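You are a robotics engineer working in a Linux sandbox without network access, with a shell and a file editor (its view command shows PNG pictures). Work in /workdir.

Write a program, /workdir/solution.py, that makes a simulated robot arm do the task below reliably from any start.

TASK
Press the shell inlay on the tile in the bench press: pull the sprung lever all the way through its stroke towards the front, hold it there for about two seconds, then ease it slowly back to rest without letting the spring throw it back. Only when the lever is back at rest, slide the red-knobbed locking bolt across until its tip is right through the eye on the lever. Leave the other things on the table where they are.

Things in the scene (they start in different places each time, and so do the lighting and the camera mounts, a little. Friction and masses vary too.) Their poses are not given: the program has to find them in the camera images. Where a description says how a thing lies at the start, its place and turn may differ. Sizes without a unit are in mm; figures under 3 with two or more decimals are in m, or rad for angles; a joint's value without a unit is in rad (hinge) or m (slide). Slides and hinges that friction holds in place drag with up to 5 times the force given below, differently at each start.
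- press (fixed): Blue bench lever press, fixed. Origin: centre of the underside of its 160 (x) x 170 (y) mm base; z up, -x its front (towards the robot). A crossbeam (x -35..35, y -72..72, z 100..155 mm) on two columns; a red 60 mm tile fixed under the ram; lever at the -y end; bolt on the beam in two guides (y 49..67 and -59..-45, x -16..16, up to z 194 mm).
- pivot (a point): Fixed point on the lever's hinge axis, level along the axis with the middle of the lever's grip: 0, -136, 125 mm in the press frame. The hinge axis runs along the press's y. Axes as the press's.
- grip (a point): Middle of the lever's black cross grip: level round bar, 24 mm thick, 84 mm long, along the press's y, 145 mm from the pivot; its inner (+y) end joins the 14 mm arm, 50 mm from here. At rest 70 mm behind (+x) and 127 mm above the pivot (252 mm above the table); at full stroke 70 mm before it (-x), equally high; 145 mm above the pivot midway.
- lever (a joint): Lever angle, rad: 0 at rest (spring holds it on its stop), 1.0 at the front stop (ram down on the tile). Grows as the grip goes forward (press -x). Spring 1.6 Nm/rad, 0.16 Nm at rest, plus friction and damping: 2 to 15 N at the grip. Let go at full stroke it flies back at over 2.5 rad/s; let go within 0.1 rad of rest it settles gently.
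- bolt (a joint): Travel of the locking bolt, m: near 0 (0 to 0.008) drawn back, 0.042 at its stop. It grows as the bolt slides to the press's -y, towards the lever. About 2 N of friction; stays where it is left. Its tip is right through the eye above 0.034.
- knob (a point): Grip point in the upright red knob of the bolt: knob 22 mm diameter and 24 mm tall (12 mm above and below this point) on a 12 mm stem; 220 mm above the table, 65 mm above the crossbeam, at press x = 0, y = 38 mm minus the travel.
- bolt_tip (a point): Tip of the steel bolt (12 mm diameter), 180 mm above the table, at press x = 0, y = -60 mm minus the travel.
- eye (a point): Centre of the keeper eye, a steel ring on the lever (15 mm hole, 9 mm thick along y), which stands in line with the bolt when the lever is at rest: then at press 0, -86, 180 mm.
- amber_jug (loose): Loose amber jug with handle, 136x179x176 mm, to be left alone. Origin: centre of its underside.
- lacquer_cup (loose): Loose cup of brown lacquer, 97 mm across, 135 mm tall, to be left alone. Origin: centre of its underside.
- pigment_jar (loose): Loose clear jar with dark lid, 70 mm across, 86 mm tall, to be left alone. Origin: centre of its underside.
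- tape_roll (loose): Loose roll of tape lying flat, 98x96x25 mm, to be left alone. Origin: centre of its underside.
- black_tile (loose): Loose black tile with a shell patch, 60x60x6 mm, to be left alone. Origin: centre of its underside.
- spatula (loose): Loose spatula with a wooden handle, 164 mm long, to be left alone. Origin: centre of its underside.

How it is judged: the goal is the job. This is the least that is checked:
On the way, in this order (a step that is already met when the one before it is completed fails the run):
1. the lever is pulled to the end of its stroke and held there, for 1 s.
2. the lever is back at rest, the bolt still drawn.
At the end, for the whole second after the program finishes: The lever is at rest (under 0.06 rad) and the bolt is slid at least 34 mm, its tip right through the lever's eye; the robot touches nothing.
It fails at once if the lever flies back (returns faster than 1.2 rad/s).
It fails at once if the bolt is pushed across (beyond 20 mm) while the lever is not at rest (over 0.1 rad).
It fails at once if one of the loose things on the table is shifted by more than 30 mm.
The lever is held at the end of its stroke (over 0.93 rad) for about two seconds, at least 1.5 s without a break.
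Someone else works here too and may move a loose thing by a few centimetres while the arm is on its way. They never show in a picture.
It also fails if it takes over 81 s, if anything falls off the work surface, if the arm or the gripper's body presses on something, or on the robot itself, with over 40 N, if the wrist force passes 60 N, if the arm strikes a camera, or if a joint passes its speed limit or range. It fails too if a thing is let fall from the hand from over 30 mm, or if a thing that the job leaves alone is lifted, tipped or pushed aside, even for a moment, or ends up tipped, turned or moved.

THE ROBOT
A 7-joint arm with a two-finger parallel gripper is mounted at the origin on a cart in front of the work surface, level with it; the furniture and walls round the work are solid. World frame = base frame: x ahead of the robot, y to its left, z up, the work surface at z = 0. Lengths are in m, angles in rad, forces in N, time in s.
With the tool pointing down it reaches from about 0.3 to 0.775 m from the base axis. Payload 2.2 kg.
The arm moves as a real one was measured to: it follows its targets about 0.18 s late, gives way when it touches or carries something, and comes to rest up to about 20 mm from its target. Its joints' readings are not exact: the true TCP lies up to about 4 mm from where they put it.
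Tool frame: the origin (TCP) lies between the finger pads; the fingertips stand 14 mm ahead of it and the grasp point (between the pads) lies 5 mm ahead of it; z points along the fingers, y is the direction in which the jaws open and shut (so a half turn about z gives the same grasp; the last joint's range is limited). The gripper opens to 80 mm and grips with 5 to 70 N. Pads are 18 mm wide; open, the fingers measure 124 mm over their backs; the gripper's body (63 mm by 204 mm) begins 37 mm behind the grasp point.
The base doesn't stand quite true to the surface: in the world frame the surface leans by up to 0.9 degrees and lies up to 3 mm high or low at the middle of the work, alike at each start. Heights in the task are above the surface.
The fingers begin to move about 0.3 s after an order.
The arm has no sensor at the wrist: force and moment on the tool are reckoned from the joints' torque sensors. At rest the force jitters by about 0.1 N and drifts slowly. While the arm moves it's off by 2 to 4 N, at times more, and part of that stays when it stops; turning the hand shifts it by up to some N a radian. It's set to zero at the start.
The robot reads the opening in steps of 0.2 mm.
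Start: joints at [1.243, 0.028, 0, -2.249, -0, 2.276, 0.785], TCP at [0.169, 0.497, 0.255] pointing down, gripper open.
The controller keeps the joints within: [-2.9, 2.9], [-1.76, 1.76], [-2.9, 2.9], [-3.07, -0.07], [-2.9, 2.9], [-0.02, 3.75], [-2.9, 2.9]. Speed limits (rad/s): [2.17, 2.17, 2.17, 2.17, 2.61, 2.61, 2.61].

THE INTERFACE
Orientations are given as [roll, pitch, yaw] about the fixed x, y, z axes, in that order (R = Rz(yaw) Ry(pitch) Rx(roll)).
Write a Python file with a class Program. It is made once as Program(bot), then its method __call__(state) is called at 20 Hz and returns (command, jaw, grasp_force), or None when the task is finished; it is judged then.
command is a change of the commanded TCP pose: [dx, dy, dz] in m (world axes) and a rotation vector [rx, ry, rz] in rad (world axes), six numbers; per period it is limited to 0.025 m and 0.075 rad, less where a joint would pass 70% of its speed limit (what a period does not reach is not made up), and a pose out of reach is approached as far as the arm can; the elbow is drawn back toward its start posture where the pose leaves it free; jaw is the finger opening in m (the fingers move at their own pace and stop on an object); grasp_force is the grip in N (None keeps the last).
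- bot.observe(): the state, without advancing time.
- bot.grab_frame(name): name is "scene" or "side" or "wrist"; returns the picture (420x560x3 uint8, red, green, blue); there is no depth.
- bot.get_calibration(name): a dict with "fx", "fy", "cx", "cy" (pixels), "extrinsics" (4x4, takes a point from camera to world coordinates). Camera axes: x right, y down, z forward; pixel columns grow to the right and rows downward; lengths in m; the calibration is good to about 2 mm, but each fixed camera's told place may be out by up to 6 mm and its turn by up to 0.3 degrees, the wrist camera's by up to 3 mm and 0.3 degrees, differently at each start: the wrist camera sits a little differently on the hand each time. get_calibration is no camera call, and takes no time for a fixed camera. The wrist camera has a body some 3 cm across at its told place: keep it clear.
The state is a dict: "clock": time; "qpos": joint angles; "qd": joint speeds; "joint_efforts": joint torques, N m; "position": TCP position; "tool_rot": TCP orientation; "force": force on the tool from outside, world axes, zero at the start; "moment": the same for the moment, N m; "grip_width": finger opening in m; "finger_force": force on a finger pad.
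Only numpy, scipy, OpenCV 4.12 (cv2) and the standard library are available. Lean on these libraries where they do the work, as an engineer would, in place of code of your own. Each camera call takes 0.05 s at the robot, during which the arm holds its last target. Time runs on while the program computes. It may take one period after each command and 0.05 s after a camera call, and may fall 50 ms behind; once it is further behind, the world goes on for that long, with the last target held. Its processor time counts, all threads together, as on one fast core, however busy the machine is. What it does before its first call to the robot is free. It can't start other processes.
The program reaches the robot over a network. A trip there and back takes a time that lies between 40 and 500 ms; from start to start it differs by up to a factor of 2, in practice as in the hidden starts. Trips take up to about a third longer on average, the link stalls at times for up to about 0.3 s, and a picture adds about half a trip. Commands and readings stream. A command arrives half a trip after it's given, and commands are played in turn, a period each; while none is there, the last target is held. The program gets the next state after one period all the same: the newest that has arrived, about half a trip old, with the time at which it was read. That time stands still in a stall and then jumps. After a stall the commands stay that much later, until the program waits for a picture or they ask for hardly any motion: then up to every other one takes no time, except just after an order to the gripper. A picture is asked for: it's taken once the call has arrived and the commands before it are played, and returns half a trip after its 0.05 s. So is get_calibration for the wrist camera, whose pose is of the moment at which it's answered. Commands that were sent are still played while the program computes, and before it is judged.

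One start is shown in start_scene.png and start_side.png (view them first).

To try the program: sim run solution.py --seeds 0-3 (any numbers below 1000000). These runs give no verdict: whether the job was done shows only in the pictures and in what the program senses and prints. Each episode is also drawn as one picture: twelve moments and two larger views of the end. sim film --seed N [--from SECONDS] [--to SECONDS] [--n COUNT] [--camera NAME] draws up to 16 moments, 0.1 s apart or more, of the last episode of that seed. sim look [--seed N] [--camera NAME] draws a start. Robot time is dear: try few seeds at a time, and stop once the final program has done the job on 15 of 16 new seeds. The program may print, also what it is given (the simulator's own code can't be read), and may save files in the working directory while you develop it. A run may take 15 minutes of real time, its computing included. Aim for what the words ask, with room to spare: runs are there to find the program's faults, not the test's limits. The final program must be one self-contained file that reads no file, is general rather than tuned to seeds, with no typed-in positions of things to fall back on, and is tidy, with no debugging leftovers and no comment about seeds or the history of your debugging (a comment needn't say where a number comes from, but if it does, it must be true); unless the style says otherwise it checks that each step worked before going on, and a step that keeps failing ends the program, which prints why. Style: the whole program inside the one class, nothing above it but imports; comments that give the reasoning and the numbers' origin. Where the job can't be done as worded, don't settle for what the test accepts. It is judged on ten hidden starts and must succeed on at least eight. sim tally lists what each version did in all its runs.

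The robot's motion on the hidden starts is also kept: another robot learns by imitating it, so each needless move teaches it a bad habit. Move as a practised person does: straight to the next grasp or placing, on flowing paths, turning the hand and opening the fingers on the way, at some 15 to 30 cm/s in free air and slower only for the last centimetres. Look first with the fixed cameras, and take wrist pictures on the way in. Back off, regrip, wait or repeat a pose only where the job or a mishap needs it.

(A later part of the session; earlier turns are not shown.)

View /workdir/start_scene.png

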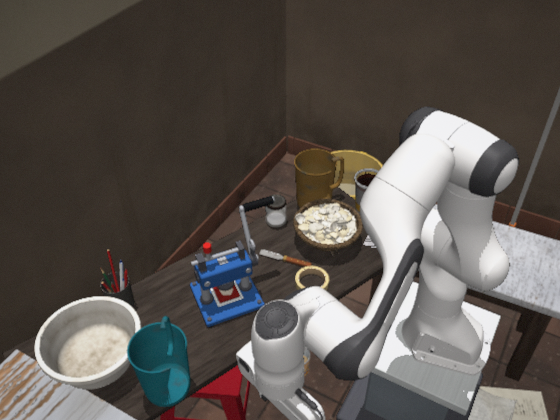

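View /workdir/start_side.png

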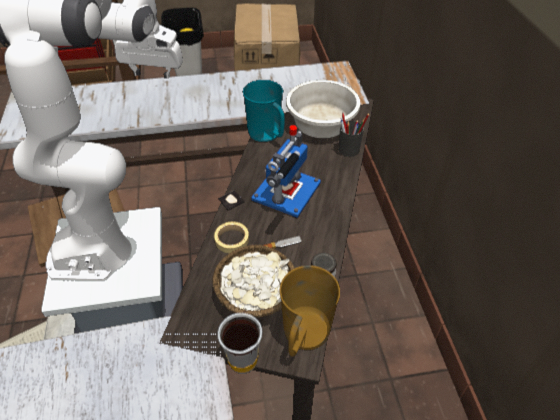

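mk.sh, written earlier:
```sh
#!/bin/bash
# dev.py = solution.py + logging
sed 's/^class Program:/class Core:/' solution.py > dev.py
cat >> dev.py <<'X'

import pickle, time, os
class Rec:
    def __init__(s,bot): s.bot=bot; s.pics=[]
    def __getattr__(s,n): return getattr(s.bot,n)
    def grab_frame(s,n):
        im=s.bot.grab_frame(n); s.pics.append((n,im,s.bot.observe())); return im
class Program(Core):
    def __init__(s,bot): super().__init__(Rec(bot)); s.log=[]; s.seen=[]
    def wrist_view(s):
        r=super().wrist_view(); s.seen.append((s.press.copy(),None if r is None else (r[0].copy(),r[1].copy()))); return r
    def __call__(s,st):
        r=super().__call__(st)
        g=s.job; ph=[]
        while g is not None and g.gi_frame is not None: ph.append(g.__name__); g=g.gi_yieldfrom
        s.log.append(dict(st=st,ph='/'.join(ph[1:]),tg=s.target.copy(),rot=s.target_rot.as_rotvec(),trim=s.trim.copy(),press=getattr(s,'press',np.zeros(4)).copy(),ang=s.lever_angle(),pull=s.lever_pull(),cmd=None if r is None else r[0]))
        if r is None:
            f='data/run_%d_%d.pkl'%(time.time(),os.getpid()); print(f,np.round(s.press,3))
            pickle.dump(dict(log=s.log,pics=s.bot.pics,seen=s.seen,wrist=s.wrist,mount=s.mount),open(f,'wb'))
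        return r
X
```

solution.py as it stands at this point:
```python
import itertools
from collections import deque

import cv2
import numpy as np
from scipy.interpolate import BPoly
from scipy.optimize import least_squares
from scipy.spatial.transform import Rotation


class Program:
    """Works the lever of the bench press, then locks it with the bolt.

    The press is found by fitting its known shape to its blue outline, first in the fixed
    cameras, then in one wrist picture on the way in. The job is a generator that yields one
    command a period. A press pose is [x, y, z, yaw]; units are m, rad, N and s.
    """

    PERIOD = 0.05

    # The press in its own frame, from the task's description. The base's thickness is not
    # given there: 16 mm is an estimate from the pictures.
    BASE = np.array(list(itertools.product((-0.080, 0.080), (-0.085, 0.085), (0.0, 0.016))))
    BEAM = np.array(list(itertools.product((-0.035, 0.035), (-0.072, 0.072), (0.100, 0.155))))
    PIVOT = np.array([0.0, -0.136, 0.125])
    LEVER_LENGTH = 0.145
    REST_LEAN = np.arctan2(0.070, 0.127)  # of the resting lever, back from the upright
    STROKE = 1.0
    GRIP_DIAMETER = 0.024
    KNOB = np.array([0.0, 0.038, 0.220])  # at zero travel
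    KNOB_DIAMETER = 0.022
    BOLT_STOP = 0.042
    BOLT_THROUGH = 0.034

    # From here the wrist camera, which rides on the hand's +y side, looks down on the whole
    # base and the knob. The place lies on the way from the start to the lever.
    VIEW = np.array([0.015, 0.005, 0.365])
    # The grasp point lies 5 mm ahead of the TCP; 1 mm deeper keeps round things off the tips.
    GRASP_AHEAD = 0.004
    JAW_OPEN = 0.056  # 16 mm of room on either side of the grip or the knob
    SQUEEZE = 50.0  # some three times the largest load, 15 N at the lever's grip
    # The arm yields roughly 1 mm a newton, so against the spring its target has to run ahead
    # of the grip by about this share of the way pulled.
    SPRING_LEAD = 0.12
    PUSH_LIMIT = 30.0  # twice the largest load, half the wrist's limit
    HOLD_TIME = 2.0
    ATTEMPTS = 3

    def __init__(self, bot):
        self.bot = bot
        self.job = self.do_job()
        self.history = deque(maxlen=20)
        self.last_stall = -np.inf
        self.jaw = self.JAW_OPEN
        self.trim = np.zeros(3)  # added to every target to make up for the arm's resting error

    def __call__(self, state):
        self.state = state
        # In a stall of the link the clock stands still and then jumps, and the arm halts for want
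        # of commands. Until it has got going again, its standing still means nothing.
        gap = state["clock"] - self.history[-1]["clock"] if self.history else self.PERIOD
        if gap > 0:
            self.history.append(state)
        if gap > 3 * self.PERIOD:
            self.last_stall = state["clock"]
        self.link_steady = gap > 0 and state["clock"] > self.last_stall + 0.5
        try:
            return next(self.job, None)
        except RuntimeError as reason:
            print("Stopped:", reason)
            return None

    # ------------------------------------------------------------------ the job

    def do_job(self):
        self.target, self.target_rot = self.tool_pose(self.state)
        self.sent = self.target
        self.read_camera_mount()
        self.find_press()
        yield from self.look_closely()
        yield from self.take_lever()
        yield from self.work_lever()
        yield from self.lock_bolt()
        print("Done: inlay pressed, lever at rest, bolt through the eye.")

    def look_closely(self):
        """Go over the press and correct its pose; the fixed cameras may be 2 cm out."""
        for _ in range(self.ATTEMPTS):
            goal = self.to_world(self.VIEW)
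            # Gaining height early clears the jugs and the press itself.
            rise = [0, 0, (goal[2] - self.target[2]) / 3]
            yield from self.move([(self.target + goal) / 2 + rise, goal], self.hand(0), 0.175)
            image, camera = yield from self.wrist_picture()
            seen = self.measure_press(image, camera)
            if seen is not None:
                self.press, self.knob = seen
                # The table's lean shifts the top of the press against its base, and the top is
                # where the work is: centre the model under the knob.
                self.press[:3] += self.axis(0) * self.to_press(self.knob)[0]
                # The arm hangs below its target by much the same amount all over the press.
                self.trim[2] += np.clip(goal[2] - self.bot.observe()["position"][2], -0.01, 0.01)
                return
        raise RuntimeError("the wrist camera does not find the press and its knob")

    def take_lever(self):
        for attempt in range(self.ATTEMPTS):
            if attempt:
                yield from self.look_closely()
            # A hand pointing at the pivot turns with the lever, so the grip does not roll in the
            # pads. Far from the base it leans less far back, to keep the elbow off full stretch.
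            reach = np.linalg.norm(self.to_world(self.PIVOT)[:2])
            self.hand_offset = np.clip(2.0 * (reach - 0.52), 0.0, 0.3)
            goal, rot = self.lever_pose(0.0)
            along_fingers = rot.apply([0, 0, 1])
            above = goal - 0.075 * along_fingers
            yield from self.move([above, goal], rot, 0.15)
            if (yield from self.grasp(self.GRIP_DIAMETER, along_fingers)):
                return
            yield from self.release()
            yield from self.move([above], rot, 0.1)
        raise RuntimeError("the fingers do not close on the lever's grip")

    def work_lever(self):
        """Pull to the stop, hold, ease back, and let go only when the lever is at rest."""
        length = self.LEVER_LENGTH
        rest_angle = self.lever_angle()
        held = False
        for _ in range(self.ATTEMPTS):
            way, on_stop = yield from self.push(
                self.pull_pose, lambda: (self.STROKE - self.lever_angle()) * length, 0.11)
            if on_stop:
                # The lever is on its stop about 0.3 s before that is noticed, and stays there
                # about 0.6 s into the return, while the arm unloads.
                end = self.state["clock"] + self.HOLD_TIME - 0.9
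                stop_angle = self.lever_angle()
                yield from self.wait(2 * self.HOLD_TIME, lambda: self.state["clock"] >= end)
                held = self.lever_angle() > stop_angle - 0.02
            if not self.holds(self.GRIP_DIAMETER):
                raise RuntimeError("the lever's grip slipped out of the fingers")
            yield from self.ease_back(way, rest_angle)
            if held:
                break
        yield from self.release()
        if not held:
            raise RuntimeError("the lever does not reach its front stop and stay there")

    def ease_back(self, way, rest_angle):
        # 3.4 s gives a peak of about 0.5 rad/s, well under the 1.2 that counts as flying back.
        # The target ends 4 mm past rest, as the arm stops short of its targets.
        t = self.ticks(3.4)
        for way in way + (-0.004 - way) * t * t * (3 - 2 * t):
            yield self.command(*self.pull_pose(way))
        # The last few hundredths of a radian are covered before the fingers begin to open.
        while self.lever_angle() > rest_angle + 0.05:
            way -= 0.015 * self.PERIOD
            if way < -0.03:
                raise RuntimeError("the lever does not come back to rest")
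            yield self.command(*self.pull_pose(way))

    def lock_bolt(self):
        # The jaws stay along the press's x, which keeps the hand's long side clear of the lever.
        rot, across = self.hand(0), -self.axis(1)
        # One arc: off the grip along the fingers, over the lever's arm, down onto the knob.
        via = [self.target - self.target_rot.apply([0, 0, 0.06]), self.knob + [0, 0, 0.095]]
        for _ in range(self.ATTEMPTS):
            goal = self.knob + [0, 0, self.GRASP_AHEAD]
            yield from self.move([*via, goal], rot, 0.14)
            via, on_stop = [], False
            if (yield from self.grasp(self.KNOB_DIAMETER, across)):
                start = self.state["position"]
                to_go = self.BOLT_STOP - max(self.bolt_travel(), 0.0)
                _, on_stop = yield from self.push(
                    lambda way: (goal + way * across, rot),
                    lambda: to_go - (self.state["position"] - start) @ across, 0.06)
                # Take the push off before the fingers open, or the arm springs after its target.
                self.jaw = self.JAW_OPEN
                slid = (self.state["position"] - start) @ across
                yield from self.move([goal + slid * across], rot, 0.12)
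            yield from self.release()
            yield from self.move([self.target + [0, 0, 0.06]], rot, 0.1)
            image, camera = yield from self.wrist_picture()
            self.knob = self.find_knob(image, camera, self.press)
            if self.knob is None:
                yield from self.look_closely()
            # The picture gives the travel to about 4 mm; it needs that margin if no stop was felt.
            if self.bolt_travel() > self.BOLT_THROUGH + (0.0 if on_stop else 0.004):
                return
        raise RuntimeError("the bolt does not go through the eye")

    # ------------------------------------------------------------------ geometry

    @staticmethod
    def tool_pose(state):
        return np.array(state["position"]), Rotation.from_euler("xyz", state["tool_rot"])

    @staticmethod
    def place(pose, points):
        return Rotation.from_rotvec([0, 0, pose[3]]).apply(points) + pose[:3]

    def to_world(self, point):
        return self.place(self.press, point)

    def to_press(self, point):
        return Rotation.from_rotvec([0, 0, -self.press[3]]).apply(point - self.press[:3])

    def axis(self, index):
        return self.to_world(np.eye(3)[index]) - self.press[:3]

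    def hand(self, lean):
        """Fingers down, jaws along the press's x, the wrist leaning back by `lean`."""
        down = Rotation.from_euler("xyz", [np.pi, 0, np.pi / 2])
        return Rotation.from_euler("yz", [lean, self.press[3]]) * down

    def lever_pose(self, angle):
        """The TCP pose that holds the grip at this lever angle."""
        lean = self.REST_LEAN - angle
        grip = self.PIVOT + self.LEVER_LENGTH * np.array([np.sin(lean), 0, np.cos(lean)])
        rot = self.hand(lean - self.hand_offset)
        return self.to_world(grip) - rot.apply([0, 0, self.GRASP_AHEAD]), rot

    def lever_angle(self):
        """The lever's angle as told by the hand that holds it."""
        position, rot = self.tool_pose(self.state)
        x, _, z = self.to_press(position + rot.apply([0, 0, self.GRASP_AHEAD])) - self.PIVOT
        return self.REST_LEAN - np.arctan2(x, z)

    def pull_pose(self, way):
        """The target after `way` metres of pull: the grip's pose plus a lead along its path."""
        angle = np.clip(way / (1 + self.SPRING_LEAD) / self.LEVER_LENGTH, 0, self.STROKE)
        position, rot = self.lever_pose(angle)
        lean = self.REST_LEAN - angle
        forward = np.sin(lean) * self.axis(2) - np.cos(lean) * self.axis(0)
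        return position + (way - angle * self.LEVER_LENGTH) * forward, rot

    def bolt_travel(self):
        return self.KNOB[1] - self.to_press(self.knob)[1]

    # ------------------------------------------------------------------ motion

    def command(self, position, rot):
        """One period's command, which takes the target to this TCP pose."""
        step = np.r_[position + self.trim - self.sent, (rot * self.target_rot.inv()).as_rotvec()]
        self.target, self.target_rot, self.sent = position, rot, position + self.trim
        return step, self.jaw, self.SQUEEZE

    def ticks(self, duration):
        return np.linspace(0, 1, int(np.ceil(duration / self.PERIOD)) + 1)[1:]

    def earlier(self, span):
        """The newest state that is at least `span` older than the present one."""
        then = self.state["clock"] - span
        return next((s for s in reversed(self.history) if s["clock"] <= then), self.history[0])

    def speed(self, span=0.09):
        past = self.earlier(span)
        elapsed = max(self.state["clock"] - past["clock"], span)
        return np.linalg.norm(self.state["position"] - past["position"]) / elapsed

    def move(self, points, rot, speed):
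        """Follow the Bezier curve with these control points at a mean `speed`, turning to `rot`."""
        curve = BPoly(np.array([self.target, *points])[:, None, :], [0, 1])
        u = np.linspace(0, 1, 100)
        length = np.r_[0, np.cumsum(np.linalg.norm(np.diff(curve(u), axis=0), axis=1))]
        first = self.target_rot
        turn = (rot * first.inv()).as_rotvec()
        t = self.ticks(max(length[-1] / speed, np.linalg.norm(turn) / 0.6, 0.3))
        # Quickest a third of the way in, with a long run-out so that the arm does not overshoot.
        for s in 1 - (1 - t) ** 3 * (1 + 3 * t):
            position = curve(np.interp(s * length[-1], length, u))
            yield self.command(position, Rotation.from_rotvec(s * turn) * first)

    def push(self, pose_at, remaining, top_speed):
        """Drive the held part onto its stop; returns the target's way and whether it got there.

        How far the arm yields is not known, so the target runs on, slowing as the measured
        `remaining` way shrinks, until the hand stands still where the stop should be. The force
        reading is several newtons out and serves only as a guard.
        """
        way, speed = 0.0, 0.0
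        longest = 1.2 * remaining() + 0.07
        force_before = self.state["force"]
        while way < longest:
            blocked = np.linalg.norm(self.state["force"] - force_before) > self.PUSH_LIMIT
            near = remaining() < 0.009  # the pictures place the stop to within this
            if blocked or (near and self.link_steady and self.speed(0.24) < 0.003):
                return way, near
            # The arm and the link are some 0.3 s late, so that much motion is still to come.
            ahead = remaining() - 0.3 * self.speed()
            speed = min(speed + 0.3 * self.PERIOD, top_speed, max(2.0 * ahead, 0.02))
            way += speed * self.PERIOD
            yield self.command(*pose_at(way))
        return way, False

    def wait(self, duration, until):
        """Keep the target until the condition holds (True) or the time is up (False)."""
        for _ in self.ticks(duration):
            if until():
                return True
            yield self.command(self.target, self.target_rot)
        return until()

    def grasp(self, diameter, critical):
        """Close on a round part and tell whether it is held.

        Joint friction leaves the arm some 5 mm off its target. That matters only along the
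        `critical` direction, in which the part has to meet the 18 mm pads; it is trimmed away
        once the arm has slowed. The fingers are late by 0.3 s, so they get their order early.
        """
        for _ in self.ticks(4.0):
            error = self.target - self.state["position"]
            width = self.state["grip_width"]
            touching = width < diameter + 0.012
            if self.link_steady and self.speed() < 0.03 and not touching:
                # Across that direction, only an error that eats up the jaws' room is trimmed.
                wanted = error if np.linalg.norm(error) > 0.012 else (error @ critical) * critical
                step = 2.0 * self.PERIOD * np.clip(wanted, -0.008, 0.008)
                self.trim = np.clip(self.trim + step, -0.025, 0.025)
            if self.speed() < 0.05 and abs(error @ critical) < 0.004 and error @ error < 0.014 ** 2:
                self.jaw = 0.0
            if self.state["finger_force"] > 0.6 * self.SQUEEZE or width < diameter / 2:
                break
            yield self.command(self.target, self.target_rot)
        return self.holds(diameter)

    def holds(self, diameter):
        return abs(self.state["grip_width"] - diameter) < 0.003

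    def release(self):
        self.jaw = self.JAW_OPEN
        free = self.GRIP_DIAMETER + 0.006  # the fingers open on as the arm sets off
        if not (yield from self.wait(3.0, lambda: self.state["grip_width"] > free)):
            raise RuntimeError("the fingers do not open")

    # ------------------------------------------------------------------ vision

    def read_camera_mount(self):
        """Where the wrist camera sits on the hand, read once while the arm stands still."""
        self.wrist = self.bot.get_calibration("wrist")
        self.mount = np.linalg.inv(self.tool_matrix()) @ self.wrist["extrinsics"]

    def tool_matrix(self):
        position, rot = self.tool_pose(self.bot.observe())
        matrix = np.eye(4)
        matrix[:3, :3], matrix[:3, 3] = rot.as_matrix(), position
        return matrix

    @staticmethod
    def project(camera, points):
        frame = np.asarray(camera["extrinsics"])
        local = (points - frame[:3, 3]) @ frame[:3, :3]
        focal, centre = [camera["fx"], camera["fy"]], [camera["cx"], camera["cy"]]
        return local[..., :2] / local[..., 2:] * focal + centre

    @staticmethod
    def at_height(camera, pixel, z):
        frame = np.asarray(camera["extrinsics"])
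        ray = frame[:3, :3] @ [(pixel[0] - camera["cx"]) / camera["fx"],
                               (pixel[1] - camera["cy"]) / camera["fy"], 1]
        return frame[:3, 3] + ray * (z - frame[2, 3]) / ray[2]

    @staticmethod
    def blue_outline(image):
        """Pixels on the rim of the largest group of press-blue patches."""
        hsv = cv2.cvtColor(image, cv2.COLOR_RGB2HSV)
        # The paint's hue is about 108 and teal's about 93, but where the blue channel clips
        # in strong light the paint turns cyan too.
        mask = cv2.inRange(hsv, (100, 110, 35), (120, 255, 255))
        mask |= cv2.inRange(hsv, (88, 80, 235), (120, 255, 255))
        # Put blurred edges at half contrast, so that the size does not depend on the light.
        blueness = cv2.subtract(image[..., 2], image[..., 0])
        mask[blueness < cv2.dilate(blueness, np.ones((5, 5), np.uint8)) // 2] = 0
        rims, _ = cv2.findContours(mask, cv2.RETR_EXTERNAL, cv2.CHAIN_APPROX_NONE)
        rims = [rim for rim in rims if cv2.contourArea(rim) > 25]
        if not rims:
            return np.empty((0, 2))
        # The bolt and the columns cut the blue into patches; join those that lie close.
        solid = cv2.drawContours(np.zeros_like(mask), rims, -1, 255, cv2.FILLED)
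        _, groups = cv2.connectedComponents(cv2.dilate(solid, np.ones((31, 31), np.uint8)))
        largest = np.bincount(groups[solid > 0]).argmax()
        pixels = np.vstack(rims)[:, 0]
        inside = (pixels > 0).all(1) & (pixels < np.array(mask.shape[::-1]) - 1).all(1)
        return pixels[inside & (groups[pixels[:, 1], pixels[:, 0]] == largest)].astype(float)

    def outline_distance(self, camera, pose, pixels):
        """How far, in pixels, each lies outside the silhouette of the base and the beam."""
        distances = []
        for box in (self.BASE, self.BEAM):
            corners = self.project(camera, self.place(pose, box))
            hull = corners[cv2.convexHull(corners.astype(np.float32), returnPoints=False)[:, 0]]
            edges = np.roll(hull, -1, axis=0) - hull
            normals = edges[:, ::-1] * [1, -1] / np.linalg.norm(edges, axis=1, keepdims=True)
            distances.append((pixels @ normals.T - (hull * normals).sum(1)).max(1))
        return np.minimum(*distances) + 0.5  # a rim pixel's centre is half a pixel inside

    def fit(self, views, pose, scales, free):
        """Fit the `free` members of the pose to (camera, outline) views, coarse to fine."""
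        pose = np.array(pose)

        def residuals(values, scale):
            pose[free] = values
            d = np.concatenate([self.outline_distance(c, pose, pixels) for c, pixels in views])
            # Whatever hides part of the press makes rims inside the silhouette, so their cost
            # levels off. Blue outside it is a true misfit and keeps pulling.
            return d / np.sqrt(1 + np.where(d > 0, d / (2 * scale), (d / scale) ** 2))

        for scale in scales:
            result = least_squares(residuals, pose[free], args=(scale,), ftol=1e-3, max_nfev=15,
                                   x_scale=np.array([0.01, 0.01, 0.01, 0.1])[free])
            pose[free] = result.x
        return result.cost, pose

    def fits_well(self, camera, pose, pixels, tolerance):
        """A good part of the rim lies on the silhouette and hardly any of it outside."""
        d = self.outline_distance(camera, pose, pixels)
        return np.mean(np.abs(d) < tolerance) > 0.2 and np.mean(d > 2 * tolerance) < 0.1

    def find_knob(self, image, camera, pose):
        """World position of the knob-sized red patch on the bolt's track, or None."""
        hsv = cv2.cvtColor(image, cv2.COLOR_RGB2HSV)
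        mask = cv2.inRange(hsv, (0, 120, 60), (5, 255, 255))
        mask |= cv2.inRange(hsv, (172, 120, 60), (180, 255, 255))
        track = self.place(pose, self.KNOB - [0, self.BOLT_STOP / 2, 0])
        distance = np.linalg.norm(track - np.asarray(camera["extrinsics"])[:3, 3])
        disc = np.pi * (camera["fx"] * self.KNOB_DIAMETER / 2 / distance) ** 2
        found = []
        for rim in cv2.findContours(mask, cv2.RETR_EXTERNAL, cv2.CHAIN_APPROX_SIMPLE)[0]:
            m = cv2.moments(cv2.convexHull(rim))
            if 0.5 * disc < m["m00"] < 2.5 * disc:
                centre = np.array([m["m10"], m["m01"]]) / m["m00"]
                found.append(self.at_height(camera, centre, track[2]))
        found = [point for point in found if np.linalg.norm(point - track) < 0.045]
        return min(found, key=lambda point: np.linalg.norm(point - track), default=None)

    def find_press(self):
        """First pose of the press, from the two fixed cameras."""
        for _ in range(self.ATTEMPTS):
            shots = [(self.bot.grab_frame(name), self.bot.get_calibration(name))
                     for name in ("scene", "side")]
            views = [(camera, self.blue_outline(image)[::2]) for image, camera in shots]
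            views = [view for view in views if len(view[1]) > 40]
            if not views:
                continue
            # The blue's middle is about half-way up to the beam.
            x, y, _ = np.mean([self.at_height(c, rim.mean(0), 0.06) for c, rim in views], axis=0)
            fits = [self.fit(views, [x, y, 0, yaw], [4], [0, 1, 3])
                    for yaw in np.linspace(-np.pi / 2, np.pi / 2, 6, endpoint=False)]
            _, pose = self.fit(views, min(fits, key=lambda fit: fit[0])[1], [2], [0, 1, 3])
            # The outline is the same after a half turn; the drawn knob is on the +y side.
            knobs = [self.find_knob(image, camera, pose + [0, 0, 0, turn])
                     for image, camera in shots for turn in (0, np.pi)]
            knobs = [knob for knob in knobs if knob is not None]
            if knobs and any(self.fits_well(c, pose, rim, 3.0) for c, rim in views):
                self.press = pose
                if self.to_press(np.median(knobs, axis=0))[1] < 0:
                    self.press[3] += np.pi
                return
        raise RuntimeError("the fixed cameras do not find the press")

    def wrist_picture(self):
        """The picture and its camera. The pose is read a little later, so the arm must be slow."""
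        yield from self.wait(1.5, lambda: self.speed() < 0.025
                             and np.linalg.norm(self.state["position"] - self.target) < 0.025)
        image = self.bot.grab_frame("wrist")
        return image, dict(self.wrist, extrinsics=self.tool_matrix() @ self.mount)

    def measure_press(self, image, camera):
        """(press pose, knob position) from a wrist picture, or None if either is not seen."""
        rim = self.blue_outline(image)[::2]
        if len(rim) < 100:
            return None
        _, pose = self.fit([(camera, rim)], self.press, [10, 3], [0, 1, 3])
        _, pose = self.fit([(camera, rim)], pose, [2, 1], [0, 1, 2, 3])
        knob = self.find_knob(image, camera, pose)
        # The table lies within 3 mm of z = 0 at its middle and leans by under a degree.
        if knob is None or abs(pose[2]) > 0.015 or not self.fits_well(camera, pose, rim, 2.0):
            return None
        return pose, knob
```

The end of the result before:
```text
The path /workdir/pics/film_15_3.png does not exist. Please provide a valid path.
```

```bash
cd /workdir; python3 - <<'E'
s=open('solution.py').read()
def rep(a,b):
    global s
    assert s.count(a)==1,a
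    s=s.replace(a,b)
rep('''                # The lever is on its stop about 0.3 s before that is noticed, and stays there
                # about 0.6 s into the return, while the arm unloads.
                end = self.state["clock"] + self.HOLD_TIME - 0.9
''','''                # The hold counts from the hand's arrival, which is noticed late. The lever also
                # stays on its stop for about 1 s of the return, while the arm unloads.
                here = self.state["position"]
                arrival = next(state["clock"] for state in self.history
                               if np.linalg.norm(state["position"] - here) < 0.0015)
                end = arrival + self.HOLD_TIME - 1.0
''')
rep('''        longest = 1.2 * remaining() + 0.07
        force_before = self.state["force"]
        while way < longest:
''','''        total = remaining()
        force_before = self.state["force"]
        while way < 1.2 * total + 0.07:
''')
rep('''            if blocked or (near and self.link_steady and self.speed(0.24) < 0.003):
''','''            # Standing still at the outset is only the arm taking up the load.
            under_way = remaining() < total - 0.002 or way > 0.045
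            if blocked or (near and under_way and self.link_steady and self.speed(0.24) < 0.004):
''')
rep('max(2.0 * ahead, 0.02)','max(2.0 * ahead, 0.025)')
rep('''            if self.link_steady and self.speed() < 0.03 and not touching:
                # Across that direction, only an error that eats up the jaws' room is trimmed.
                wanted = error if np.linalg.norm(error) > 0.012 else (error @ critical) * critical
''','''            # Across that direction, only an error that eats up the jaws' room is trimmed.
            wanted = error if np.linalg.norm(error) > 0.012 else (error @ critical) * critical
            slow = self.link_steady and self.speed() < 0.03
            if slow and not touching and np.linalg.norm(wanted) > 0.003:
''')
open('solution.py','w').write(s)
E
./mk.sh; sed 's/^class Program(Core):/class Logged(Core):/' dev.py > fault.py; cat >> fault.py <<'E'
class Program(Logged):
    n=0; k=0
    def grasp(s,d,c):
        ok=yield from super().grasp(d,c); s.n+=1; print('grasp',s.n,ok,s.state['clock'])
        return ok and s.n!=1
    def push(s,pose_at,rem,top):
        s.k+=1
        if s.k in (1,3):   # give up part-way
            for w in np.arange(0,.06 if s.k==1 else .036,.002): yield s.command(*pose_at(w))
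            yield from s.wait(.5,lambda:False)
            return w,False
        r=yield from super().push(pose_at,rem,top); print('push',s.k,r,rem(),s.state['clock']); return r
E
sim run dev.py --seeds 6-8 | grep -v drawn; python3 summ.py 3; sim run fault.py --seeds 9
```

View /workdir/pics/part_1_3.png

```text
seed 6: ran (22.91 s, 0.08 s of it while the program computed)
  peaks (forces smoothed over 0.04 s; joint_speed as a share of its limit): {'wrist_N': 18.07, 'joint_speed': 0.34}
  printed:
    Done: inlay pressed, lever at rest, bolt through the eye.
    data/run_1799217919_1623.pkl [ 0.626  0.183  0.004 -0.918] travel 0.04131944937605262
seed 7: ran (23.26 s, 0.07 s of it while the program computed)
  peaks (forces smoothed over 0.04 s; joint_speed as a share of its limit): {'wrist_N': 26.41, 'joint_speed': 0.34}
  printed:
    Done: inlay pressed, lever at rest, bolt through the eye.
    data/run_1799217920_1622.pkl [ 0.505  0.243  0.003 -0.463] travel 0.03874242924566777
seed 8: ran (23.57 s, 0.07 s of it while the program computed)
  peaks (forces smoothed over 0.04 s; joint_speed as a share of its limit): {'wrist_N': 30.65, 'joint_speed': 0.31}
  printed:
    Done: inlay pressed, lever at rest, bolt through the eye.
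    data/run_1799217920_1624.pkl [ 0.489  0.191  0.001 -0.589] travel 0.04028544760780254
3 run
run_1799217919_1623.pkl press [626.0 183.0   4.0] -0.92 coarse err [-13.3  11.2  -4.4] 2.9deg pics 4 maxgap 0.20
   lever e [1.2 0.7 2.4] a0 -0.000 max 1.011 end 0.010 stop 1.99s >.93 2.49s back 0.50 rad/s w 23.4-23.4 grasp 0.95s
   knob [ -0.0  30.4 220.0] e [-3.6 -2.5  1.8] slid 34.8 seen 33.7 travel 41.3 F 22 w 21.3 grasp 1.10s push 1.80s
run_1799217920_1622.pkl press [505.0 243.0   3.0] -0.46 coarse err [-7.7  6.6 -2.7] 5.0deg pics 4 maxgap 0.28
   lever e [ 1.5  2.2 -0.6] a0 -0.011 max 1.009 end -0.009 stop 2.15s >.93 2.76s back 0.51 rad/s w 23.4-23.4 grasp 1.00s
   knob [ -0.0  37.9 220.0] e [-2.7  1.3  3.0] slid 40.3 seen 38.6 travel 38.7 F 16 w 21.3 grasp 1.45s push 1.80s
run_1799217920_1624.pkl press [489.0 191.0   1.0] -0.59 coarse err [-4.2  5.0 -1.3] 2.0deg pics 4 maxgap 0.22
   lever e [1.7 1.5 0.1] a0 -0.011 max 1.002 end -0.006 stop 2.21s >.93 2.80s back 0.50 rad/s w 23.4-23.4 grasp 1.05s
   knob [ -0.0  32.4 220.0] e [-3.0  1.1  3.4] slid 36.0 seen 34.7 travel 40.3 F 20 w 21.3 grasp 1.40s push 1.85s
seed 9: ran (37.08 s, 0.07 s of it while the program computed)
  peaks (forces smoothed over 0.04 s; joint_speed as a share of its limit): {'wrist_N': 22.76, 'joint_speed': 0.43}
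  printed:
    grasp 1 True 6.1833
    grasp 2 True 11.3167
    push 2 (np.float64(0.18153572448253388), np.True_) -0.0016586415103977158 20.0167
    grasp 3 True 27.6167
    grasp 4 True 32.6
    push 4 (np.float64(0.04107961612264987), np.True_) 0.003138438822915205 34.05
    Done: inlay pressed, lever at rest, bolt through the eye.
    data/run_1799217950_1678.pkl [ 0.571  0.172  0.003 -0.415] travel 0.03847289967017303
seed 9 drawn, picture: /workdir/pics/film_22_9.png
1 run
```

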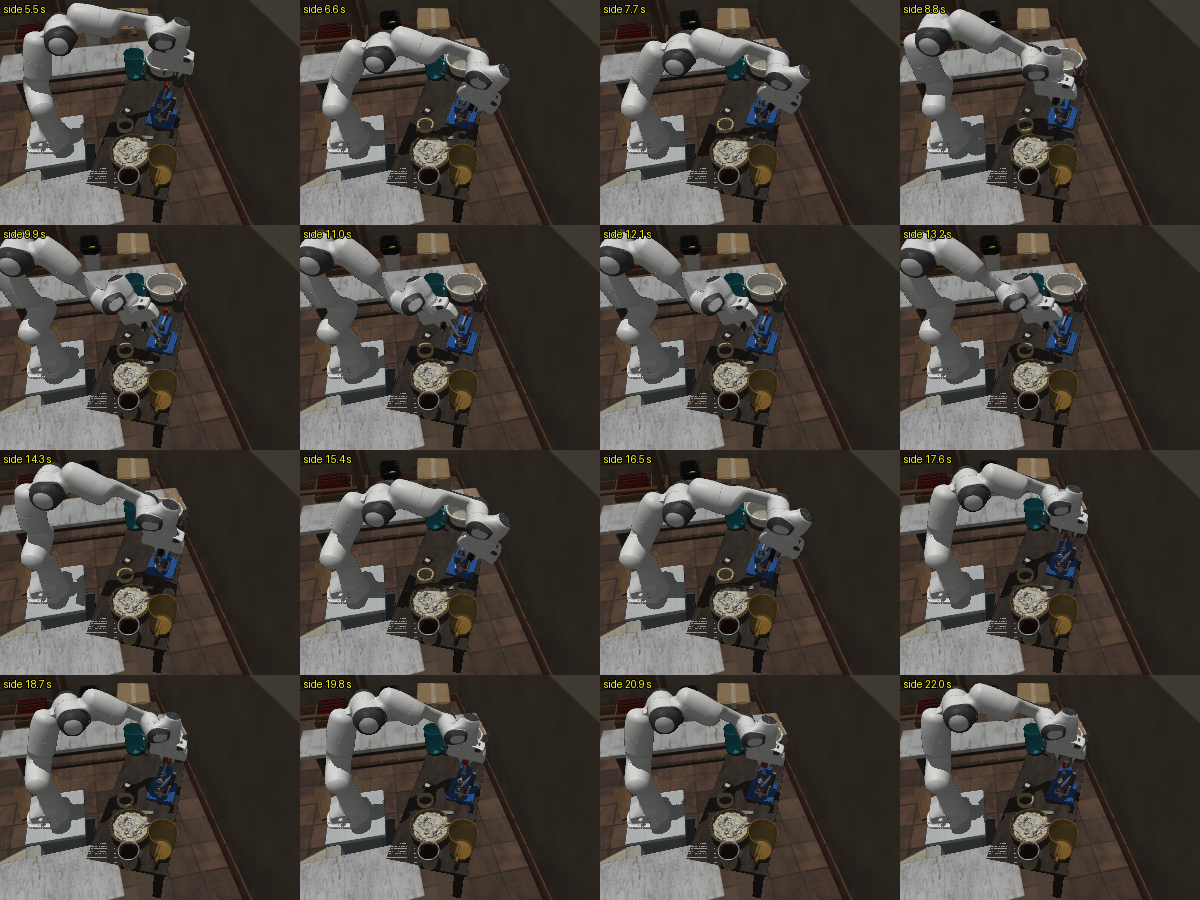

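```bash
cd /workdir; sed -n 1,345p solution.py; awk 'length>100' solution.py; python3 -m pyflakes solution.py 2>&1 | head
```

```text
import itertools
from collections import deque

import cv2
import numpy as np
from scipy.interpolate import BPoly
from scipy.optimize import least_squares
from scipy.spatial.transform import Rotation


class Program:
    """Works the lever of the bench press, then locks it with the bolt.

    The press is found by fitting its known shape to its blue outline, first in the fixed
    cameras, then in one wrist picture on the way in. The job is a generator that yields one
    command a period. A press pose is [x, y, z, yaw]; units are m, rad, N and s.
    """

    PERIOD = 0.05

    # The press in its own frame, from the task's description. The base's thickness is not
    # given there: 16 mm is an estimate from the pictures.
    BASE = np.array(list(itertools.product((-0.080, 0.080), (-0.085, 0.085), (0.0, 0.016))))
    BEAM = np.array(list(itertools.product((-0.035, 0.035), (-0.072, 0.072), (0.100, 0.155))))
    PIVOT = np.array([0.0, -0.136, 0.125])
    LEVER_LENGTH = 0.145
    REST_LEAN = np.arctan2(0.070, 0.127)  # of the resting lever, back from the upright
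    STROKE = 1.0
    GRIP_DIAMETER = 0.024
    KNOB = np.array([0.0, 0.038, 0.220])  # at zero travel
    KNOB_DIAMETER = 0.022
    BOLT_STOP = 0.042
    BOLT_THROUGH = 0.034

    # From here the wrist camera, which rides on the hand's +y side, looks down on the whole
    # base and the knob. The place lies on the way from the start to the lever.
    VIEW = np.array([0.015, 0.005, 0.365])
    # The grasp point lies 5 mm ahead of the TCP; 1 mm deeper keeps round things off the tips.
    GRASP_AHEAD = 0.004
    JAW_OPEN = 0.056  # 16 mm of room on either side of the grip or the knob
    SQUEEZE = 50.0  # some three times the largest load, 15 N at the lever's grip
    # The arm yields roughly 1 mm a newton, so against the spring its target has to run ahead
    # of the grip by about this share of the way pulled.
    SPRING_LEAD = 0.12
    PUSH_LIMIT = 30.0  # twice the largest load, half the wrist's limit
    HOLD_TIME = 2.0
    ATTEMPTS = 3

    def __init__(self, bot):
        self.bot = bot
        self.job = self.do_job()
        self.history = deque(maxlen=20)
        self.last_stall = -np.inf
        self.jaw = self.JAW_OPEN
        self.trim = np.zeros(3)  # added to every target to make up for the arm's resting error

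    def __call__(self, state):
        self.state = state
        # In a stall of the link the clock stands still and then jumps, and the arm halts for want
        # of commands. Until it has got going again, its standing still means nothing.
        gap = state["clock"] - self.history[-1]["clock"] if self.history else self.PERIOD
        if gap > 0:
            self.history.append(state)
        if gap > 3 * self.PERIOD:
            self.last_stall = state["clock"]
        self.link_steady = gap > 0 and state["clock"] > self.last_stall + 0.5
        try:
            return next(self.job, None)
        except RuntimeError as reason:
            print("Stopped:", reason)
            return None

    # ------------------------------------------------------------------ the job

    def do_job(self):
        self.target, self.target_rot = self.tool_pose(self.state)
        self.sent = self.target
        self.read_camera_mount()
        self.find_press()
        yield from self.look_closely()
        yield from self.take_lever()
        yield from self.work_lever()
        yield from self.lock_bolt()
        print("Done: inlay pressed, lever at rest, bolt through the eye.")

    def look_closely(self):
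        """Go over the press and correct its pose; the fixed cameras may be 2 cm out."""
        for _ in range(self.ATTEMPTS):
            goal = self.to_world(self.VIEW)
            # Gaining height early clears the jugs and the press itself.
            rise = [0, 0, (goal[2] - self.target[2]) / 3]
            yield from self.move([(self.target + goal) / 2 + rise, goal], self.hand(0), 0.175)
            image, camera = yield from self.wrist_picture()
            seen = self.measure_press(image, camera)
            if seen is not None:
                self.press, self.knob = seen
                # The table's lean shifts the top of the press against its base, and the top is
                # where the work is: centre the model under the knob.
                self.press[:3] += self.axis(0) * self.to_press(self.knob)[0]
                # The arm hangs below its target by much the same amount all over the press.
                self.trim[2] += np.clip(goal[2] - self.bot.observe()["position"][2], -0.01, 0.01)
                return
        raise RuntimeError("the wrist camera does not find the press and its knob")

    def take_lever(self):
        for attempt in range(self.ATTEMPTS):
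            if attempt:
                yield from self.look_closely()
            # A hand pointing at the pivot turns with the lever, so the grip does not roll in the
            # pads. Far from the base it leans less far back, to keep the elbow off full stretch.
            reach = np.linalg.norm(self.to_world(self.PIVOT)[:2])
            self.hand_offset = np.clip(2.0 * (reach - 0.52), 0.0, 0.3)
            goal, rot = self.lever_pose(0.0)
            along_fingers = rot.apply([0, 0, 1])
            above = goal - 0.075 * along_fingers
            yield from self.move([above, goal], rot, 0.15)
            if (yield from self.grasp(self.GRIP_DIAMETER, along_fingers)):
                return
            yield from self.release()
            yield from self.move([above], rot, 0.1)
        raise RuntimeError("the fingers do not close on the lever's grip")

    def work_lever(self):
        """Pull to the stop, hold, ease back, and let go only when the lever is at rest."""
        length = self.LEVER_LENGTH
        rest_angle = self.lever_angle()
        held = False
        for _ in range(self.ATTEMPTS):
            way, on_stop = yield from self.push(
                self.pull_pose, lambda: (self.STROKE - self.lever_angle()) * length, 0.11)
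            if on_stop:
                # The hold counts from the hand's arrival, which is noticed late. The lever also
                # stays on its stop for about 1 s of the return, while the arm unloads.
                here = self.state["position"]
                arrival = next(state["clock"] for state in self.history
                               if np.linalg.norm(state["position"] - here) < 0.0015)
                end = arrival + self.HOLD_TIME - 1.0
                stop_angle = self.lever_angle()
                yield from self.wait(2 * self.HOLD_TIME, lambda: self.state["clock"] >= end)
                held = self.lever_angle() > stop_angle - 0.02
            if not self.holds(self.GRIP_DIAMETER):
                raise RuntimeError("the lever's grip slipped out of the fingers")
            yield from self.ease_back(way, rest_angle)
            if held:
                break
        yield from self.release()
        if not held:
            raise RuntimeError("the lever does not reach its front stop and stay there")

    def ease_back(self, way, rest_angle):
        # 3.4 s gives a peak of about 0.5 rad/s, well under the 1.2 that counts as flying back.
        # The target ends 4 mm past rest, as the arm stops short of its targets.
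        t = self.ticks(3.4)
        for way in way + (-0.004 - way) * t * t * (3 - 2 * t):
            yield self.command(*self.pull_pose(way))
        # The last few hundredths of a radian are covered before the fingers begin to open.
        while self.lever_angle() > rest_angle + 0.05:
            way -= 0.015 * self.PERIOD
            if way < -0.03:
                raise RuntimeError("the lever does not come back to rest")
            yield self.command(*self.pull_pose(way))

    def lock_bolt(self):
        # The jaws stay along the press's x, which keeps the hand's long side clear of the lever.
        rot, across = self.hand(0), -self.axis(1)
        # One arc: off the grip along the fingers, over the lever's arm, down onto the knob.
        via = [self.target - self.target_rot.apply([0, 0, 0.06]), self.knob + [0, 0, 0.095]]
        for _ in range(self.ATTEMPTS):
            goal = self.knob + [0, 0, self.GRASP_AHEAD]
            yield from self.move([*via, goal], rot, 0.14)
            via, on_stop = [], False
            if (yield from self.grasp(self.KNOB_DIAMETER, across)):
                start = self.state["position"]
                to_go = self.BOLT_STOP - max(self.bolt_travel(), 0.0)
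                _, on_stop = yield from self.push(
                    lambda way: (goal + way * across, rot),
                    lambda: to_go - (self.state["position"] - start) @ across, 0.06)
                # Take the push off before the fingers open, or the arm springs after its target.
                self.jaw = self.JAW_OPEN
                slid = (self.state["position"] - start) @ across
                yield from self.move([goal + slid * across], rot, 0.12)
            yield from self.release()
            yield from self.move([self.target + [0, 0, 0.06]], rot, 0.1)
            image, camera = yield from self.wrist_picture()
            self.knob = self.find_knob(image, camera, self.press)
            if self.knob is None:
                yield from self.look_closely()
            # The picture gives the travel to about 4 mm; it needs that margin if no stop was felt.
            if self.bolt_travel() > self.BOLT_THROUGH + (0.0 if on_stop else 0.004):
                return
        raise RuntimeError("the bolt does not go through the eye")

    # ------------------------------------------------------------------ geometry

    @staticmethod
    def tool_pose(state):
        return np.array(state["position"]), Rotation.from_euler("xyz", state["tool_rot"])

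    @staticmethod
    def place(pose, points):
        return Rotation.from_rotvec([0, 0, pose[3]]).apply(points) + pose[:3]

    def to_world(self, point):
        return self.place(self.press, point)

    def to_press(self, point):
        return Rotation.from_rotvec([0, 0, -self.press[3]]).apply(point - self.press[:3])

    def axis(self, index):
        return self.to_world(np.eye(3)[index]) - self.press[:3]

    def hand(self, lean):
        """Fingers down, jaws along the press's x, the wrist leaning back by `lean`."""
        down = Rotation.from_euler("xyz", [np.pi, 0, np.pi / 2])
        return Rotation.from_euler("yz", [lean, self.press[3]]) * down

    def lever_pose(self, angle):
        """The TCP pose that holds the grip at this lever angle."""
        lean = self.REST_LEAN - angle
        grip = self.PIVOT + self.LEVER_LENGTH * np.array([np.sin(lean), 0, np.cos(lean)])
        rot = self.hand(lean - self.hand_offset)
        return self.to_world(grip) - rot.apply([0, 0, self.GRASP_AHEAD]), rot

    def lever_angle(self):
        """The lever's angle as told by the hand that holds it."""
        position, rot = self.tool_pose(self.state)
        x, _, z = self.to_press(position + rot.apply([0, 0, self.GRASP_AHEAD])) - self.PIVOT
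        return self.REST_LEAN - np.arctan2(x, z)

    def pull_pose(self, way):
        """The target after `way` metres of pull: the grip's pose plus a lead along its path."""
        angle = np.clip(way / (1 + self.SPRING_LEAD) / self.LEVER_LENGTH, 0, self.STROKE)
        position, rot = self.lever_pose(angle)
        lean = self.REST_LEAN - angle
        forward = np.sin(lean) * self.axis(2) - np.cos(lean) * self.axis(0)
        return position + (way - angle * self.LEVER_LENGTH) * forward, rot

    def bolt_travel(self):
        return self.KNOB[1] - self.to_press(self.knob)[1]

    # ------------------------------------------------------------------ motion

    def command(self, position, rot):
        """One period's command, which takes the target to this TCP pose."""
        step = np.r_[position + self.trim - self.sent, (rot * self.target_rot.inv()).as_rotvec()]
        self.target, self.target_rot, self.sent = position, rot, position + self.trim
        return step, self.jaw, self.SQUEEZE

    def ticks(self, duration):
        return np.linspace(0, 1, int(np.ceil(duration / self.PERIOD)) + 1)[1:]

    def earlier(self, span):
        """The newest state that is at least `span` older than the present one."""
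        then = self.state["clock"] - span
        return next((s for s in reversed(self.history) if s["clock"] <= then), self.history[0])

    def speed(self, span=0.09):
        past = self.earlier(span)
        elapsed = max(self.state["clock"] - past["clock"], span)
        return np.linalg.norm(self.state["position"] - past["position"]) / elapsed

    def move(self, points, rot, speed):
        """Follow the Bezier curve with these control points at a mean `speed`, turning to `rot`."""
        curve = BPoly(np.array([self.target, *points])[:, None, :], [0, 1])
        u = np.linspace(0, 1, 100)
        length = np.r_[0, np.cumsum(np.linalg.norm(np.diff(curve(u), axis=0), axis=1))]
        first = self.target_rot
        turn = (rot * first.inv()).as_rotvec()
        t = self.ticks(max(length[-1] / speed, np.linalg.norm(turn) / 0.6, 0.3))
        # Quickest a third of the way in, with a long run-out so that the arm does not overshoot.
        for s in 1 - (1 - t) ** 3 * (1 + 3 * t):
            position = curve(np.interp(s * length[-1], length, u))
            yield self.command(position, Rotation.from_rotvec(s * turn) * first)

    def push(self, pose_at, remaining, top_speed):
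        """Drive the held part onto its stop; returns the target's way and whether it got there.

        How far the arm yields is not known, so the target runs on, slowing as the measured
        `remaining` way shrinks, until the hand stands still where the stop should be. The force
        reading is several newtons out and serves only as a guard.
        """
        way, speed = 0.0, 0.0
        total = remaining()
        force_before = self.state["force"]
        while way < 1.2 * total + 0.07:
            blocked = np.linalg.norm(self.state["force"] - force_before) > self.PUSH_LIMIT
            near = remaining() < 0.009  # the pictures place the stop to within this
            # Standing still at the outset is only the arm taking up the load.
            under_way = remaining() < total - 0.002 or way > 0.045
            if blocked or (near and under_way and self.link_steady and self.speed(0.24) < 0.004):
                return way, near
            # The arm and the link are some 0.3 s late, so that much motion is still to come.
            ahead = remaining() - 0.3 * self.speed()
            speed = min(speed + 0.3 * self.PERIOD, top_speed, max(2.0 * ahead, 0.025))
            way += speed * self.PERIOD
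            yield self.command(*pose_at(way))
        return way, False

    def wait(self, duration, until):
        """Keep the target until the condition holds (True) or the time is up (False)."""
        for _ in self.ticks(duration):
            if until():
                return True
            yield self.command(self.target, self.target_rot)
        return until()

    def grasp(self, diameter, critical):
        """Close on a round part and tell whether it is held.

        Joint friction leaves the arm some 5 mm off its target. That matters only along the
        `critical` direction, in which the part has to meet the 18 mm pads; it is trimmed away
        once the arm has slowed. The fingers are late by 0.3 s, so they get their order early.
        """
        for _ in self.ticks(4.0):
            error = self.target - self.state["position"]
            width = self.state["grip_width"]
            touching = width < diameter + 0.012
            # Across that direction, only an error that eats up the jaws' room is trimmed.
            wanted = error if np.linalg.norm(error) > 0.012 else (error @ critical) * critical
            slow = self.link_steady and self.speed() < 0.03
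            if slow and not touching and np.linalg.norm(wanted) > 0.003:
                step = 2.0 * self.PERIOD * np.clip(wanted, -0.008, 0.008)
                self.trim = np.clip(self.trim + step, -0.025, 0.025)
            if self.speed() < 0.05 and abs(error @ critical) < 0.004 and error @ error < 0.014 ** 2:
                self.jaw = 0.0
            if self.state["finger_force"] > 0.6 * self.SQUEEZE or width < diameter / 2:
                break
            yield self.command(self.target, self.target_rot)
        return self.holds(diameter)

    def holds(self, diameter):
        return abs(self.state["grip_width"] - diameter) < 0.003

    def release(self):
        self.jaw = self.JAW_OPEN
        free = self.GRIP_DIAMETER + 0.006  # the fingers open on as the arm sets off
        if not (yield from self.wait(3.0, lambda: self.state["grip_width"] > free)):
            raise RuntimeError("the fingers do not open")

    # ------------------------------------------------------------------ vision

    def read_camera_mount(self):
        """Where the wrist camera sits on the hand, read once while the arm stands still."""
        self.wrist = self.bot.get_calibration("wrist")
        self.mount = np.linalg.inv(self.tool_matrix()) @ self.wrist["extrinsics"]
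```

```bash
cd /workdir; python3 - <<'E'
s=open('solution.py').read()
def rep(a,b):
    global s
    assert s.count(a)==1,a
    s=s.replace(a,b)
rep('''        t = self.ticks(3.4)
        for way in way + (-0.004 - way) * t * t * (3 - 2 * t):
            yield self.command(*self.pull_pose(way))
        # The last few hundredths of a radian are covered before the fingers begin to open.
''','''        way = -0.004
        for t in self.ticks(3.4):
            yield self.command(*self.pull_pose(pulled + (way - pulled) * t * t * (3 - 2 * t)))
        # Go on if the hand is not yet back. It covers the last 0.05 rad while the fingers' order
        # is on its way, and a lever let go within 0.1 rad of rest settles gently in any case.
''')
rep('def ease_back(self, way, rest_angle):','def ease_back(self, pulled, rest_angle):')
open('solution.py','w').write(s)
E
sim run solution.py --seeds 100-107
```

```text
seed 100: ran (23.14 s, 0.08 s of it while the program computed)
  peaks (forces smoothed over 0.04 s; joint_speed as a share of its limit): {'wrist_N': 15.46, 'joint_speed': 0.35}
  printed:
    Done: inlay pressed, lever at rest, bolt through the eye.
seed 101: ran (22.17 s, 0.07 s of it while the program computed)
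  peaks (forces smoothed over 0.04 s; joint_speed as a share of its limit): {'wrist_N': 33.59, 'joint_speed': 0.71}
  printed:
    Done: inlay pressed, lever at rest, bolt through the eye.
seed 102: ran (22.68 s, 0.07 s of it while the program computed)
  peaks (forces smoothed over 0.04 s; joint_speed as a share of its limit): {'wrist_N': 18.0, 'joint_speed': 0.33}
  printed:
    Done: inlay pressed, lever at rest, bolt through the eye.
seed 103: ran (6.88 s, 0.07 s of it while the program computed)
  peaks (forces smoothed over 0.04 s; joint_speed as a share of its limit): {'wrist_N': 0.9, 'joint_speed': 0.22}
  printed:
    Stopped: the wrist camera does not find the press and its knob
seed 104: ran (23.49 s, 0.07 s of it while the program computed)
  peaks (forces smoothed over 0.04 s; joint_speed as a share of its limit): {'wrist_N': 18.82, 'joint_speed': 0.35}
  printed:
    Done: inlay pressed, lever at rest, bolt through the eye.
seed 105: ran (24.84 s, 0.07 s of it while the program computed)
  peaks (forces smoothed over 0.04 s; joint_speed as a share of its limit): {'wrist_N': 26.11, 'joint_speed': 0.34}
  printed:
    Done: inlay pressed, lever at rest, bolt through the eye.
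seed 106: ran (23.26 s, 0.06 s of it while the program computed)
  peaks (forces smoothed over 0.04 s; joint_speed as a share of its limit): {'wrist_N': 19.29, 'joint_speed': 0.33}
  printed:
    Done: inlay pressed, lever at rest, bolt through the eye.
seed 107: ran (22.84 s, 0.09 s of it while the program computed)
  peaks (forces smoothed over 0.04 s; joint_speed as a share of its limit): {'wrist_N': 20.24, 'joint_speed': 0.35}
  printed:
    Done: inlay pressed, lever at rest, bolt through the eye.
seed 100 drawn, picture: /workdir/pics/film_30_100.png
seed 101 drawn, picture: /workdir/pics/film_30_101.png
seed 102 drawn, picture: /workdir/pics/film_30_102.png
seed 103 drawn, picture: /workdir/pics/film_30_103.png
seed 104 drawn, picture: /workdir/pics/film_30_104.png
seed 105 drawn, picture: /workdir/pics/film_30_105.png
seed 106 drawn, picture: /workdir/pics/film_30_106.png
seed 107 drawn, picture: /workdir/pics/film_30_107.png
8 run
```

View /workdir/pics/film_30_103.png

View /workdir/pics/film_30_101.png

```bash
cd /workdir; sed -i "s/'travel',s.bolt_travel())/'travel',s.bolt_travel() if getattr(s,'knob',None) is not None else None)/" mk.sh; ./mk.sh; sim run dev.py --seeds 103
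```

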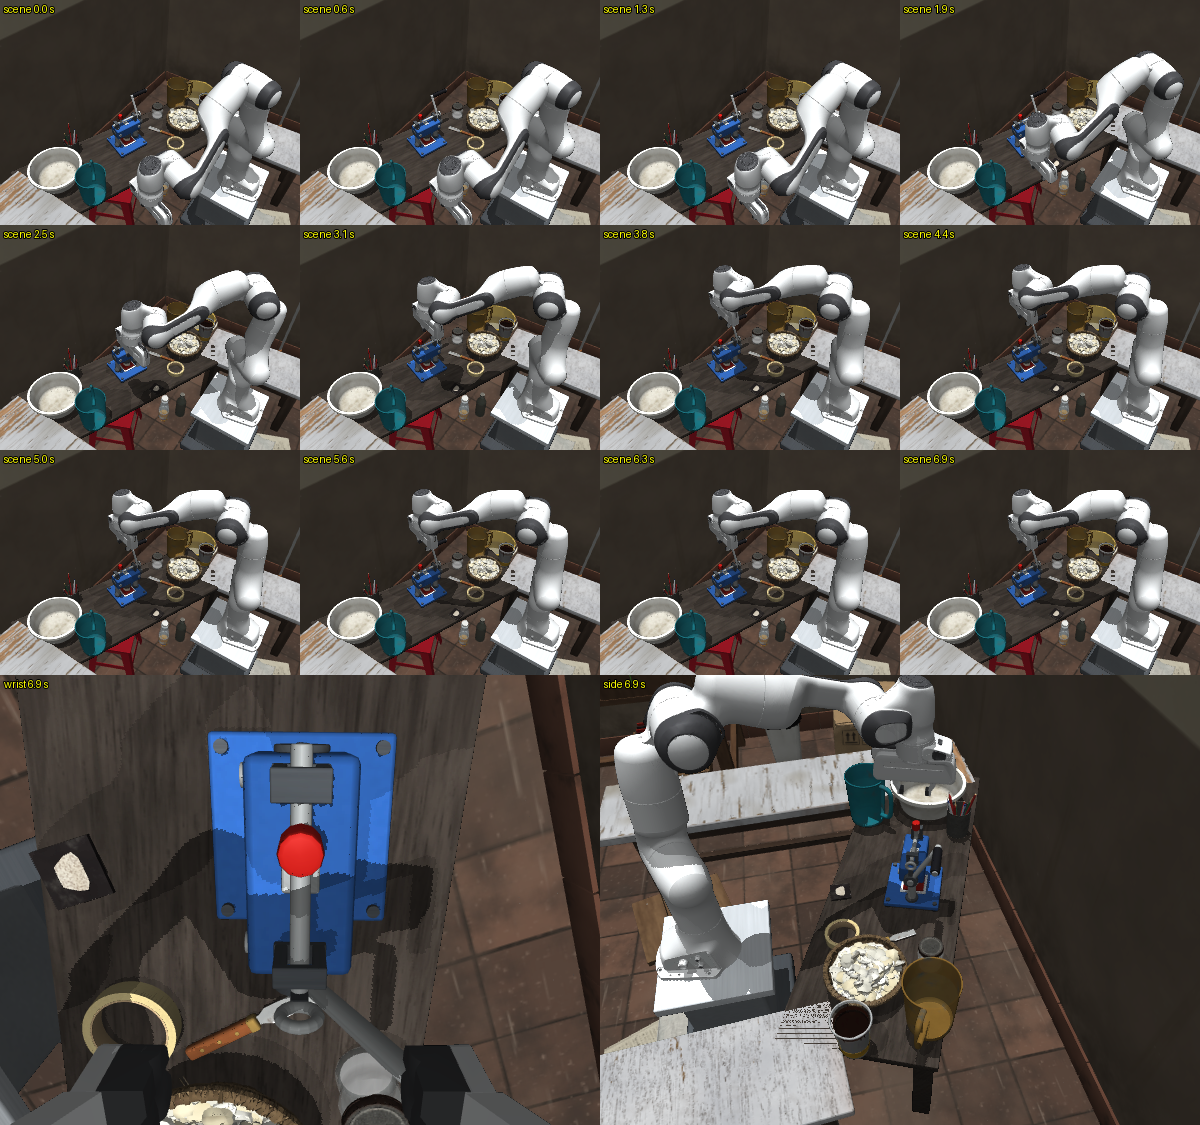

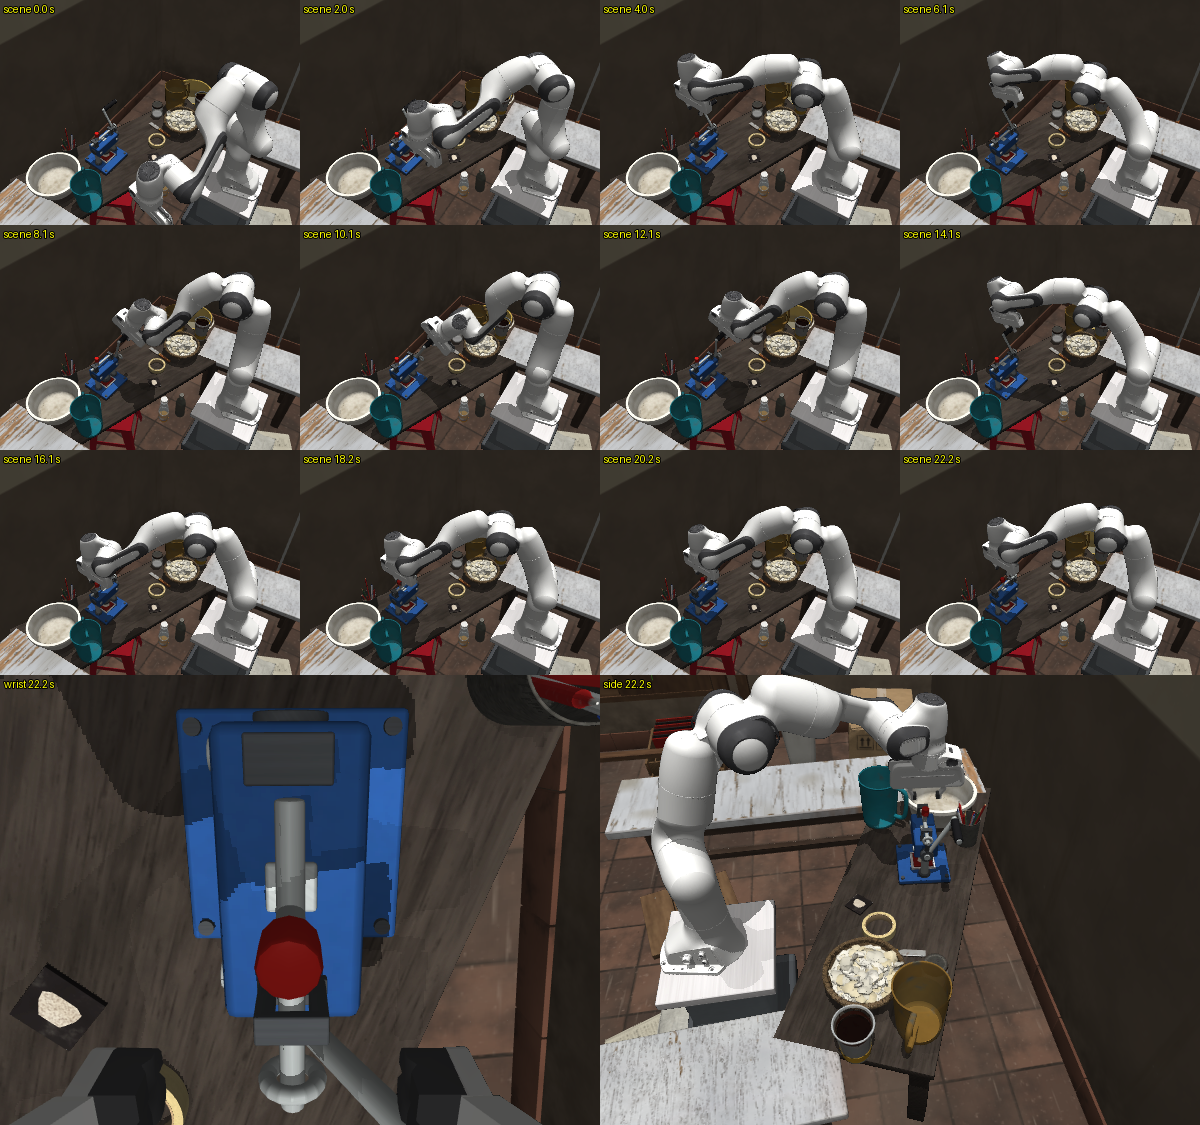

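```text
seed 103: ran (6.86 s, 0.07 s of it while the program computed)
  peaks (forces smoothed over 0.04 s; joint_speed as a share of its limit): {'wrist_N': 0.9, 'joint_speed': 0.21}
  printed:
    Stopped: the wrist camera does not find the press and its knob
    data/run_1799218047_1880.pkl [ 0.572  0.105  0.    -0.368] travel None
seed 103 drawn, picture: /workdir/pics/film_31_103.png
1 run
```

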